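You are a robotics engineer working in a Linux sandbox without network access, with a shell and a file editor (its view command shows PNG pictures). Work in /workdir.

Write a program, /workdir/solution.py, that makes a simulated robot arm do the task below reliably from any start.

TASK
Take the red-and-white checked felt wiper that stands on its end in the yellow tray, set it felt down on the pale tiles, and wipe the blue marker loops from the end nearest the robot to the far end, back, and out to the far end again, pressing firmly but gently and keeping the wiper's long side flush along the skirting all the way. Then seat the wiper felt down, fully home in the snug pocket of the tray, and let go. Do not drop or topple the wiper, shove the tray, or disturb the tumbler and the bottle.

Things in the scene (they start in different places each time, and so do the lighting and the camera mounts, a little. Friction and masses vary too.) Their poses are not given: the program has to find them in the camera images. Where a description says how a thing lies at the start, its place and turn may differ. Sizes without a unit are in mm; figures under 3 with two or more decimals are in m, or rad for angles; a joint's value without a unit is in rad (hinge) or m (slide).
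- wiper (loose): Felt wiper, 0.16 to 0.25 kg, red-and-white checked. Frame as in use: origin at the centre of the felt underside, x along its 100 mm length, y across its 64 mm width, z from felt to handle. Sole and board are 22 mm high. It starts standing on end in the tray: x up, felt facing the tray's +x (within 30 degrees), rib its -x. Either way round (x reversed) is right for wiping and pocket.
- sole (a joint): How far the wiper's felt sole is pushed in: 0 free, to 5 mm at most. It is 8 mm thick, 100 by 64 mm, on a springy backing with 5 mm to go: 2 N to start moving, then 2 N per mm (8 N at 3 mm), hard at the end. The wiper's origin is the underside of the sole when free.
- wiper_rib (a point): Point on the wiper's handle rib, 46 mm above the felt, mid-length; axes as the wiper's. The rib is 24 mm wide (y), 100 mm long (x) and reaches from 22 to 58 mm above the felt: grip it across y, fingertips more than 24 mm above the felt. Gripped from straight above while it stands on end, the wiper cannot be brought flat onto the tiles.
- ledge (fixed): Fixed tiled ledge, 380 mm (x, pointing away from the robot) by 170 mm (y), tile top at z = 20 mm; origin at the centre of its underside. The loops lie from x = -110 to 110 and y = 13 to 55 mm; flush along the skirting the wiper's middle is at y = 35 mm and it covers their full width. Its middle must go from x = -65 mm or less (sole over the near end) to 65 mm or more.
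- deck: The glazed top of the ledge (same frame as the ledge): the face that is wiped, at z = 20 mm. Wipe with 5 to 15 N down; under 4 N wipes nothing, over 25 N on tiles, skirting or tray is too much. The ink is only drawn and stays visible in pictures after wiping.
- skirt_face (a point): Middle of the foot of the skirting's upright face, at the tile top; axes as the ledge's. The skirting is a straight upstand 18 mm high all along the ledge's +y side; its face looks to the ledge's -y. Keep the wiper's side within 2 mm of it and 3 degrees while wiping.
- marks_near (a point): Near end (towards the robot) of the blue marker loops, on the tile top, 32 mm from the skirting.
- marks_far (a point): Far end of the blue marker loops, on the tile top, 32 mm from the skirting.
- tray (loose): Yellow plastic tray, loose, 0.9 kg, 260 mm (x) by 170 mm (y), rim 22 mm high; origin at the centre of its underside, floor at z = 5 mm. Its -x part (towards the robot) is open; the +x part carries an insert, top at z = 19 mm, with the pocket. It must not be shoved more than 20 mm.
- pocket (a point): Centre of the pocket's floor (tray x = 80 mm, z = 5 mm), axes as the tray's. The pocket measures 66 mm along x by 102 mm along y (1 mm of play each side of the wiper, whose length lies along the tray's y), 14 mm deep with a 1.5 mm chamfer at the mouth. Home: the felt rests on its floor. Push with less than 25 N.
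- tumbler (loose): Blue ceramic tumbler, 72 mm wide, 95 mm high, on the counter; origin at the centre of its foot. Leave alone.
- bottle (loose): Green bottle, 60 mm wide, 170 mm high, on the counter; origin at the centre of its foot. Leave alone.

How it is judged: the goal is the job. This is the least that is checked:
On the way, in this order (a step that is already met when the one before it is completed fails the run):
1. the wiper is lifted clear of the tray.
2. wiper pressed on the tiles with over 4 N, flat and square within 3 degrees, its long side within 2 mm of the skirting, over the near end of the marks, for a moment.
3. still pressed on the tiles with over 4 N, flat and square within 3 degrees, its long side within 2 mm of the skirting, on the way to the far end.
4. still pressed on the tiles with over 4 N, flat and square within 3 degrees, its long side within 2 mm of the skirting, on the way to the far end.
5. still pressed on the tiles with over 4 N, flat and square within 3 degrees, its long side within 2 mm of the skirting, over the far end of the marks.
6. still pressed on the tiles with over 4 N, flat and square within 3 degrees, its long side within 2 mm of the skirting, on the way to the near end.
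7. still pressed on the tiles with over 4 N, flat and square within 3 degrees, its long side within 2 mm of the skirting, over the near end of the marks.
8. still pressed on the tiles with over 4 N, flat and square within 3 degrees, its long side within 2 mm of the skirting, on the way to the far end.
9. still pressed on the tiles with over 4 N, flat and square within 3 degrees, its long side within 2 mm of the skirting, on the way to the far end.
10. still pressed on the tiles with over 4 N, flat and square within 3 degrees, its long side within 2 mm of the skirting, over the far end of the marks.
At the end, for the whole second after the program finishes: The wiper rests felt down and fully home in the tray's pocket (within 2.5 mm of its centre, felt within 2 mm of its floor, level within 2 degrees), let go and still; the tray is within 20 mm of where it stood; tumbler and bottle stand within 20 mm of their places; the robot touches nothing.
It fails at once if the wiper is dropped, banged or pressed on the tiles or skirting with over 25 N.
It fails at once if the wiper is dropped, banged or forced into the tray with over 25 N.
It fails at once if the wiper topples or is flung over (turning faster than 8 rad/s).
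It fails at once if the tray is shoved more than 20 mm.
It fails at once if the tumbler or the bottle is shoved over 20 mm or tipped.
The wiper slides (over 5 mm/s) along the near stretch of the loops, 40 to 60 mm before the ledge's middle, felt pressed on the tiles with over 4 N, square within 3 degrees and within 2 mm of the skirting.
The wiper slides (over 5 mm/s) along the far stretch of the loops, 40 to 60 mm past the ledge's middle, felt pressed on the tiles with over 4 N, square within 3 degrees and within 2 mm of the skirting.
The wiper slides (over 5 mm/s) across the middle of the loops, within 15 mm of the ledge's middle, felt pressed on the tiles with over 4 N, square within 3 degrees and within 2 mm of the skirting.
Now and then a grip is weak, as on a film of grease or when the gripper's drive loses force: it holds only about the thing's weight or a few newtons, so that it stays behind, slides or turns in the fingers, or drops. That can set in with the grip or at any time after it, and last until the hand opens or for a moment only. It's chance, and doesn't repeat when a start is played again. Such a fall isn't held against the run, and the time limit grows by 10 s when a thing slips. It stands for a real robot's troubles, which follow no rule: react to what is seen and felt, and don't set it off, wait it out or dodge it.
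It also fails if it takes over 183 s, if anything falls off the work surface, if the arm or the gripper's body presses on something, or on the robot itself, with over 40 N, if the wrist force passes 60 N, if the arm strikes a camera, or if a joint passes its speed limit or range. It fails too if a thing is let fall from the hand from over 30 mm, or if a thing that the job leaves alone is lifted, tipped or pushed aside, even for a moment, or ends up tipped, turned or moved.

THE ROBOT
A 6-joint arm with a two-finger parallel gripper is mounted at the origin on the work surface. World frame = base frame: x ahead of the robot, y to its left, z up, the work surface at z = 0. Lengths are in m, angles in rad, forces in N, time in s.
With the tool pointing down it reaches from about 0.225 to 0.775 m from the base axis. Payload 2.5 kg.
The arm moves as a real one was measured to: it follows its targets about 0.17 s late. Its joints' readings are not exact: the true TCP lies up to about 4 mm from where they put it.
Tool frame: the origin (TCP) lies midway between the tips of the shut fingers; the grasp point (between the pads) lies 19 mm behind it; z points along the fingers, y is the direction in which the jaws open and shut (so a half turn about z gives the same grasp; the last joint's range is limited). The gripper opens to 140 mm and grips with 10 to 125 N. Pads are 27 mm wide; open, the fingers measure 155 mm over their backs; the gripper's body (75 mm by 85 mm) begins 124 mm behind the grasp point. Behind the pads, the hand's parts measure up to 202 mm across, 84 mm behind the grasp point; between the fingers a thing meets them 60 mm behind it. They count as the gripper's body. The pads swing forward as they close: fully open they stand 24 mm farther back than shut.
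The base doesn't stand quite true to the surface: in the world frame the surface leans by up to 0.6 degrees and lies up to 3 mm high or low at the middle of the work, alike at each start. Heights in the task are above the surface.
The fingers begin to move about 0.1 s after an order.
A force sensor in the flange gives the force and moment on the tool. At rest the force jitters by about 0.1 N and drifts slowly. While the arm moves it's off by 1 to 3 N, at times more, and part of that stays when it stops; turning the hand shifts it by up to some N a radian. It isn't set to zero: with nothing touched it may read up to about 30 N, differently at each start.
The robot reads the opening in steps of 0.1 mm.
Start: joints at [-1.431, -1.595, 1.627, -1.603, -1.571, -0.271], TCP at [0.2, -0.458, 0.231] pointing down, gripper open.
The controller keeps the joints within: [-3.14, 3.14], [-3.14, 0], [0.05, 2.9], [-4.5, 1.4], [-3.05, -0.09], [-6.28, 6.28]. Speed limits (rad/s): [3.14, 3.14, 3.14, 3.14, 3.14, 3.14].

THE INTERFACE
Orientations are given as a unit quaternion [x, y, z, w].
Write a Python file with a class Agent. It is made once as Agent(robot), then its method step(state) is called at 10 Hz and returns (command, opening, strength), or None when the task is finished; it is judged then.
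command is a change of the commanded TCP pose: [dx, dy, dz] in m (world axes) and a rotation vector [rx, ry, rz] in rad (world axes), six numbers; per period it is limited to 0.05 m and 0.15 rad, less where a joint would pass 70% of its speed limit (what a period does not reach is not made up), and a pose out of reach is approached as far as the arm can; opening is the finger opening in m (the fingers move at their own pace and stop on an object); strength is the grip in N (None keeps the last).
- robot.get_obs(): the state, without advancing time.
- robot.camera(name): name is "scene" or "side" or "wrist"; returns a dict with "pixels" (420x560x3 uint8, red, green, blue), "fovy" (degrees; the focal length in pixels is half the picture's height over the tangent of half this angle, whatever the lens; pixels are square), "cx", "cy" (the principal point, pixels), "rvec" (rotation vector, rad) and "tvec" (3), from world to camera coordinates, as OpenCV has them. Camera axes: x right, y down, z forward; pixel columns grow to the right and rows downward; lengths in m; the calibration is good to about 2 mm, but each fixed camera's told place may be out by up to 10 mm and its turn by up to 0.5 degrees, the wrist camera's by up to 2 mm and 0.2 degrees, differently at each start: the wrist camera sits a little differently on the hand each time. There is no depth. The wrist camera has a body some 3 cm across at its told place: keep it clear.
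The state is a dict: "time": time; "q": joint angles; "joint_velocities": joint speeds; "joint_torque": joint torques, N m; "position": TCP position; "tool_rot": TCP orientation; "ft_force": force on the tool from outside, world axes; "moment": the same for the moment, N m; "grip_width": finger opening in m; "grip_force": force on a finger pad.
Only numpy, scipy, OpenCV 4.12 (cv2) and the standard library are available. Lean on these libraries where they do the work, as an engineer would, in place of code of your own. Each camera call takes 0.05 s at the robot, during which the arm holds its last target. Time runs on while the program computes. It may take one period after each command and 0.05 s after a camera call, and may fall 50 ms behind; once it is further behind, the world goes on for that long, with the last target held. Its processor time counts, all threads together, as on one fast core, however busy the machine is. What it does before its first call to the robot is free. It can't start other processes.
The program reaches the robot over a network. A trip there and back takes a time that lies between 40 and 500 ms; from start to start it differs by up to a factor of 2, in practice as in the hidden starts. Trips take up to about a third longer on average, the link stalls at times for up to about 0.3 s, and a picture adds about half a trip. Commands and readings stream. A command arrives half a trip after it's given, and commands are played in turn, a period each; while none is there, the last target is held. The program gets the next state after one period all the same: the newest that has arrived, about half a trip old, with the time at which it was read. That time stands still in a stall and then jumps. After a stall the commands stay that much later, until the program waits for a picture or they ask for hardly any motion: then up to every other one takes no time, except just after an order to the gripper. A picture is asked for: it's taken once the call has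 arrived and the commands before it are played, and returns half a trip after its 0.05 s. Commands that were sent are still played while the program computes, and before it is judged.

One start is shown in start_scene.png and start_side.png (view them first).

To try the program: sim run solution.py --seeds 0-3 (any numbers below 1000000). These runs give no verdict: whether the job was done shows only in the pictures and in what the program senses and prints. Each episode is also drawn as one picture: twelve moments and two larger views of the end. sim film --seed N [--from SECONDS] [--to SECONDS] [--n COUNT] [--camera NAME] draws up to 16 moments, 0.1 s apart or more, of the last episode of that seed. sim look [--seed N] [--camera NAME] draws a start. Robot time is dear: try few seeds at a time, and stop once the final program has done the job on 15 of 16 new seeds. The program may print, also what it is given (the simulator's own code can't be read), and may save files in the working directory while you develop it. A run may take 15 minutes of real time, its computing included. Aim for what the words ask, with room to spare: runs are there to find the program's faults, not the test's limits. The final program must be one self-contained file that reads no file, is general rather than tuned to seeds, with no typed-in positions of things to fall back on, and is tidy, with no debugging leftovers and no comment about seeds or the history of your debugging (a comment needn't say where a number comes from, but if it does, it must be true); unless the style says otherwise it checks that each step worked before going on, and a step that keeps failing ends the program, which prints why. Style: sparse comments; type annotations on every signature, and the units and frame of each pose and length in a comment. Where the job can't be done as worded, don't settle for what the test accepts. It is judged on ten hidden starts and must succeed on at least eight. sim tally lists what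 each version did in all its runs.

View /workdir/start_scene.png

View /workdir/start_side.png

```bash
cd /workdir; ls -la; sim --help; sim run --help; sim look --help; sim film --help; nproc; python3 -V
```

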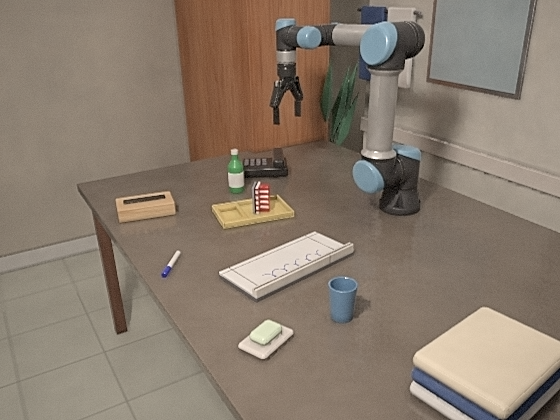

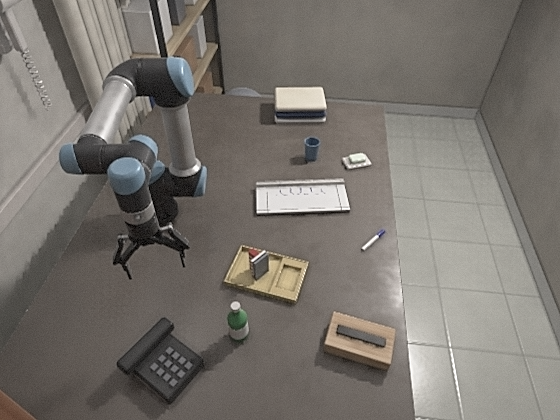

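```text
total 700
drwxr-xr-x  3 agent agent   4096 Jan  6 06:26 .
drwxr-xr-x 23 root  root    4096 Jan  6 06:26 ..
drwxr-xr-x  2 agent agent   4096 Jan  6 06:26 pics
-rw-r--r--  1 agent agent 346193 Jan  1  1970 start_scene.png
-rw-r--r--  1 agent agent 353345 Jan  1  1970 start_side.png
usage: sim [-h] {run,look,film,tally} ...

positional arguments:
  {run,look,film,tally}

options:
  -h, --help            show this help message and exit
usage: sim run [-h] [--seeds SEEDS] [--film] program

positional arguments:
  program

options:
  -h, --help     show this help message and exit
  --seeds SEEDS
  --film
usage: sim look [-h] [--seed SEED] [--camera CAMERA]

options:
  -h, --help       show this help message and exit
  --seed SEED
  --camera CAMERA
usage: sim film [-h] [--seed SEED] [--from START] [--to STOP] [--n N]
                [--camera CAMERA]

options:
  -h, --help       show this help message and exit
  --seed SEED
  --from START
  --to STOP
  --n N
  --camera CAMERA
4
Python 3.13.15
```

```bash
cd /workdir; for s in 0 1 2 3 4 5; do sim look --seed $s; done; sim look --seed 0 --camera wrist; ls pics; sim tally; python3 -c "import scipy,cv2,numpy;print(scipy.__version__,cv2.__version__,numpy.__version__)"; pip list 2>/dev/null
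```

```text
picture: /workdir/pics/look_1.png
picture: /workdir/pics/look_2.png
picture: /workdir/pics/look_3.png
picture: /workdir/pics/look_4.png
picture: /workdir/pics/look_5.png
picture: /workdir/pics/look_6.png
picture: /workdir/pics/look_7.png
look_1.png
look_2.png
look_3.png
look_4.png
look_5.png
look_6.png
look_7.png
no runs yet
1.16.1 4.12.0 2.3.5
```

```bash
cd /workdir; python3 -c "
import cv2,numpy as np
I=[cv2.imread(f'pics/look_{i}.png') for i in range(1,8)]
print([i.shape for i in I])
cv2.imwrite('m.png',np.vstack([np.hstack(I[0:3]),np.hstack(I[3:6])]))"
```

View /workdir/m.png

View /workdir/pics/look_7.png

```text
[(420, 560, 3), (420, 560, 3), (420, 560, 3), (420, 560, 3), (420, 560, 3), (420, 560, 3), (420, 560, 3)]
```

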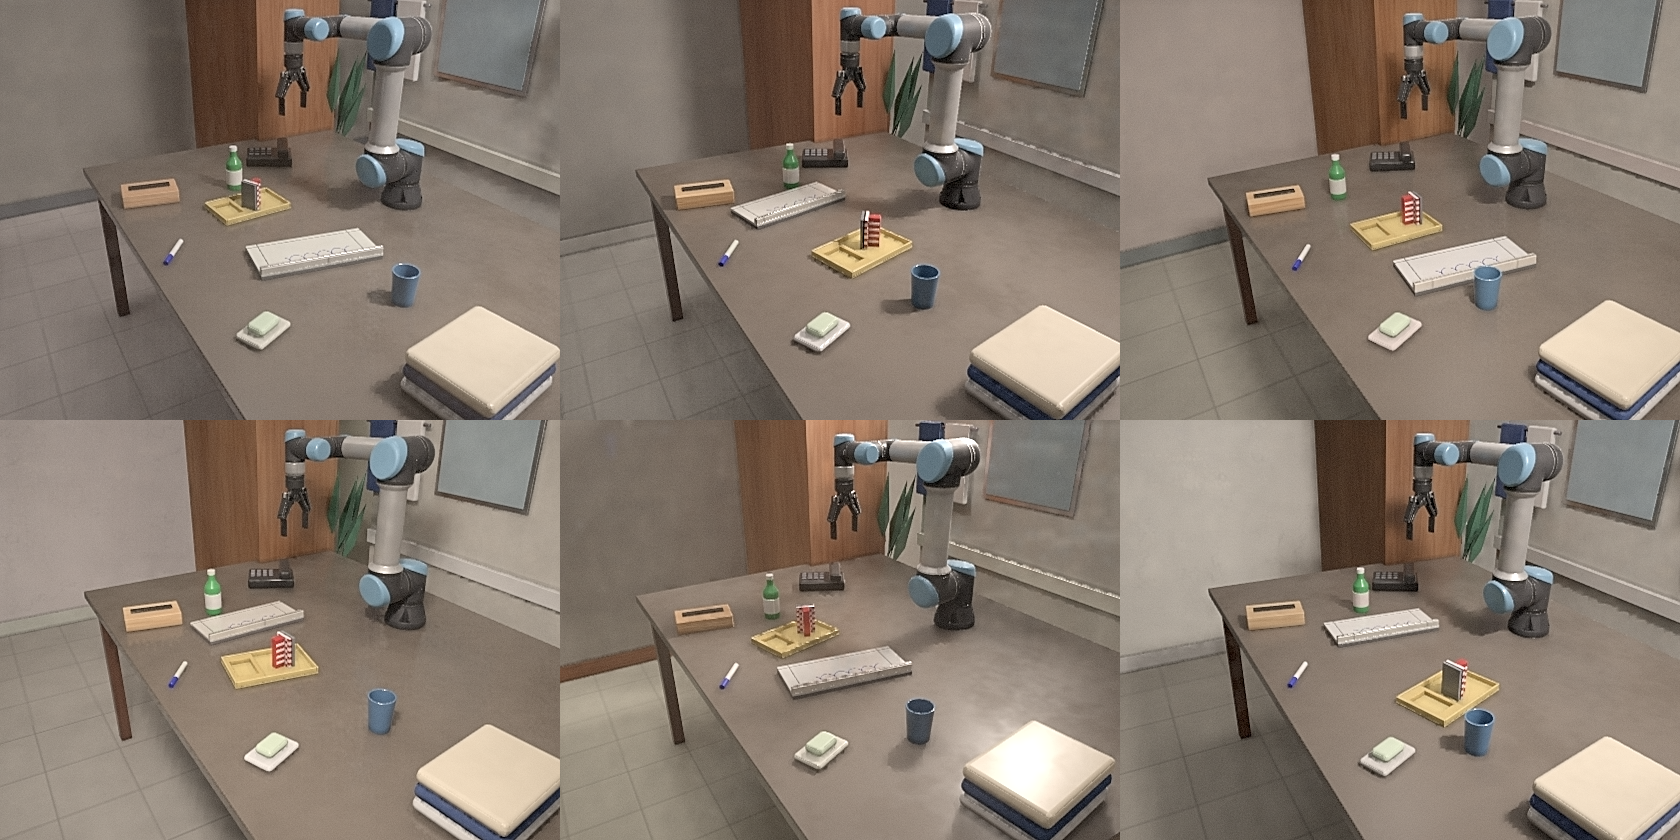

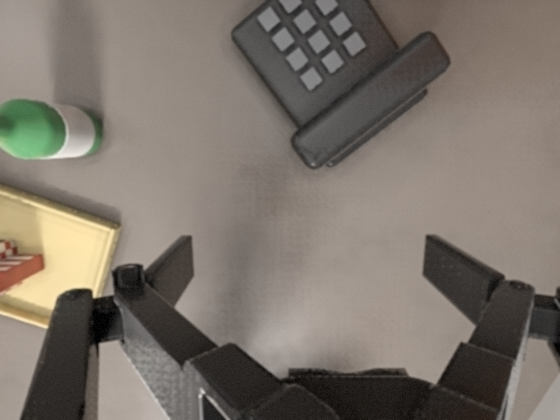

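```bash
cd /workdir; mkdir -p d; cat > probe0.py <<'E'
import pickle,time,os,numpy as np
class Agent:
    def __init__(s,robot):
        s.r=robot
    def step(s,st):
        d={n:s.r.camera(n) for n in ('scene','side','wrist')}
        d['st']=st
        pickle.dump(d,open(f'/workdir/d/start_{time.time():.3f}.pkl','wb'))
        print(st, s.r.get_obs()['time'])
        for n in ('scene','side','wrist'): print(n,{k:v for k,v in d[n].items() if k!='pixels'})
        return None
E
time sim run probe0.py --seeds 0-11 | cut -c1-900 | head -40; ls d pics
```

```text
seed 0: ran (1.67 s)
  peaks (forces smoothed over 0.04 s; joint_speed as a share of its limit): {'wrist_N': 0.02, 'joint_speed': 0.0}
  printed:
    {'time': 0.0, 'q': array([-1.4313  , -1.5945  ,  1.6272  , -1.6035  , -1.5708  , -0.271308]), 'joint_velocities': array([ 5.91095562e-04,  1.92028868e-05, -1.20479798e-03,  3.78223781e-04,
           -2.90474555e-04, -2.09145104e-04]), 'joint_torque': array([-1.29238935e-01, -2.23259044e+01, -2.37208497e+01, -2.69564017e+00,
           -1.92714514e-02,  1.60331260e-02]), 'position': array([ 0.19967734, -0.45840748,  0.23119886]), 'tool_rot': array([ 8.36464842e-01, -5.48020591e-01, -1.71056513e-07,  2.59170938e-06]), 'ft_force': array([ 3.23529288,  5.62669748, -9.38698347]), 'moment': array([ 0.1804354 , -0.02320712,  0.04956918]), 'grip_force': 0.0, 'grip_width': 0.14003000000000002} 0.3583
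    scene {'fovy': 43.89979900783276, 'cx': 283.7219428374082, 'cy': 222.16414075397867, 'rvec': array([ 0.63143849,  2.38314379, -1.44438069]), 'tvec': array([ 0.42210327, -0.07349829,  1.93266869])}
    side {'fovy': 53.57501048904652, 'cx': 282.2130003351349, 'cy': 207.09219326364047, 'rvec': array([ 2.34020736,  0.1127554 , -0.04101127]), 'tvec': array([-0.51708831,  0.01282688,  1.67505884])}
    wrist {'fovy': 62.940856015218486, 'cx': 280.03330630047066, 'cy': 211.41225756517517, 'rvec': array([-0.62861468,  3.021177  ,  0.30932267]), 'tvec': array([0.01751968, 0.46426623, 0.5592668 ])}
seed 1: ran (1.64 s)
  peaks (forces smoothed over 0.04 s; joint_speed as a share of its limit): {'wrist_N': 0.02, 'joint_speed': 0.0}
  printed:
    {'time': 0.0, 'q': array([-1.4313  , -1.5945  ,  1.6272  , -1.6035  , -1.5708  , -0.271296]), 'joint_velocities': array([ 5.07764085e-05,  4.00090207e-04, -1.08955721e-03,  6.70894052e-04,
            1.21306499e-03,  4.72613586e-04]), 'joint_torque': array([ -0.1205584 , -22.37839557, -23.70103774,  -2.68969549,
             0.02496261,   0.03729806]), 'position': array([ 0.19967734, -0.45840748,  0.23119886]), 'tool_rot': array([ 8.36461554e-01, -5.48025610e-01, -1.71040962e-07,  2.59171041e-06]), 'ft_force': array([ 0.67448199, -5.78585158, -2.43194005]), 'moment': array([0.02283238, 0.0095016 , 0.00425859]), 'grip_force': 0.0, 'grip_width': 0.14003000000000002} 0.3167
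    scene {'fovy': 43.89979900783276, 'cx': 283.7219428374082, 'cy': 222.16414075397867, 'rvec': array([ 0.64095991,  2.37003336, -1.45686831]), 'tvec': array([ 0.42882223, -0.08378712,  1.90222933])}
    side {'fovy': 53.57501048904652, 'cx': 282.2130003351349, 'cy': 207.09219326364047, 'rvec': array([ 2.35449342,  0.06842489, -0.05692678]), 'tvec': array([-0.51952301,  0.03321892,  1.67564156])}
    wrist {'fovy': 62.940856015218486, 'cx': 280.03330630047066, 'cy': 211.41225756517517, 'rvec': array([-0.62861466,  3.02117689,  0.30932289]), 'tvec': array([0.01752231, 0.46426633, 0.55926711])}
seed 2: ran (1.82 s)
  peaks (forces smoothed over 0.04 s; joint_speed as a share of its limit): {'wrist_N': 0.02, 'joint_speed': 0.0}
  printed:
    {'time': 0.0, 'q': array([-1.4313  , -1.5945  ,  1.6272  , -1.6035  , -1.5708  , -0.271296]), 'joint_velocities': array([-4.66601843e-05, -8.77428302e-05,  7.45321263e-05,  9.85324372e-04,
            8.34466994e-04, -7.83672753e-04]), 'joint_torque': array([-1.29095133e-01, -2.24136807e+01, -2.37224141e+01, -2.69643817e+00,
           -1.56392416e-02, -2.88132594e-02]), 'position': array([ 0.19967734, -0.45840748,  0.23119886]), 'tool_rot': array([ 8.36461554e-01, -5.48025610e-01, -1.71040962e-07,  2.59171041e-06]), 'ft_force': array([-0.24718302, -1.8580106 , -8.16789626]), 'moment': array([ 0.05334485, -0.11904006,  0.02719599]), 'grip_force': 0.0, 'grip_width': 0.14003000000000002} 0.4917
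    scene {'fovy': 43.89979900783276, 'cx': 283.7219428374082, 'cy': 222.16414075397867, 'rvec': array([ 0.66819362,  2.38194011, -1.4718481 ]), 'tvec': array([ 0.44299186, -0.09736963,  1.93775121])}
    side {'fovy': 53.57501048904652, 'cx': 282.2130003351349, 'cy': 207.09219326364047, 'rvec': array([ 2.36908588,  0.10355212, -0.0234962 ]), 'tvec': array([-0.54146225,  0.00727145,  1.68126913])}
    wrist {'fovy': 62.940856015218486, 'cx': 280.03330630047066, 'cy': 211.41225756517517, 'rvec': array([-0.62861473,  3.02117696,  0.3093227 ]), 'tvec': array([0.0175258 , 0.46426503, 0.55926672])}
seed 3: ran (1.66 s)
  peaks (forces smoothed over 0.04 s; joint_speed as a share of its limit): {'wrist_N': 0.02, 'joint_speed': 0.0}
  printed:
    {'time': 0.0, 'q': array([-1.4313  , -1.5945  ,  1.6272  , -1.6035  , -1.5708  , -0.271296]), 'joint_velocities': array([-0.00017534,  0.00065275, -0.00033683,  0.00114086,  0.00020667,
           -0.00060019]), 'joint_torque': array([-1.62598455e-01, -2.24729632e+01, -2.37314322e+01, -2.65152906e+00,
            3.25022981e-03, -5.71913874e-03]), 'position': array([ 0.19967734, -0.45840748,  0.23119886]), 'tool_rot': array([ 8.36461554e-01, -5.48025610e-01, -1.71040962e-07,  2.59171041e-06]), 'ft_force': array([2.78405881, 0.27309826, 0.81528253]), 'moment': array([-0.01270496, -0.03538008,  0.03030253]), 'grip_force': 0.0, 'grip_width': 0.14003000000000002} 0.3333
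    scene {'fovy': 43.89979900783276, 'cx': 283.7219428374082, 'cy': 222.16414075397867, 'rvec': array([ 0.65004339,  2.38095334, -1.46567723]), 'tvec': array([ 0.451767  , -0.08253607,  1.92742068])}
    side {'fovy': 53.57501048904652, 'cx': 282.2130003351349, 'cy': 207.09219326364047, 'rvec': array([ 2.35674339,  0.1062935 , -0.03159736]), 'tvec': array([-0.51313613,  0.00954942,  1.65204391])}
    wrist {'fovy': 62.940856015218486, 'cx': 280.03330630047066, 'cy': 211.41225756517517, 'rvec': array([-0.62861468,  3.021177  ,  0.30932267]), 'tvec': array([0.01752146, 0.4642665 , 0.55926701])}
seed 4: ran (1.65 s)
  peaks (forces smoothed over 0.04 s; joint_speed as a share of its limit): {'wrist_N': 0.02, 'joint_speed': 0.0}
  printed:
    {'time': 0.0, 'q': array([-1.4313  , -1.5945  ,  1.6272  , -1.6035  , -1.5708  , -0.271296]), 'joint_velocities': array([ 1.14981441e-04,  4.47376725e-04, -6.44581082e-04,  3.54644936e-04,
d:
start_1799216846.231.pkl
start_1799216846.241.pkl
start_1799216846.263.pkl
start_1799216846.426.pkl
start_1799216850.789.pkl
start_1799216851.102.pkl
start_1799216852.133.pkl
start_1799216852.419.pkl
start_1799216855.730.pkl
start_1799216856.475.pkl

pics:
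look_1.png
look_2.png
look_3.png
look_4.png
look_5.png
look_6.png
look_7.png

real	0m16.035s
user	0m0.051s
sys	0m0.012s
```

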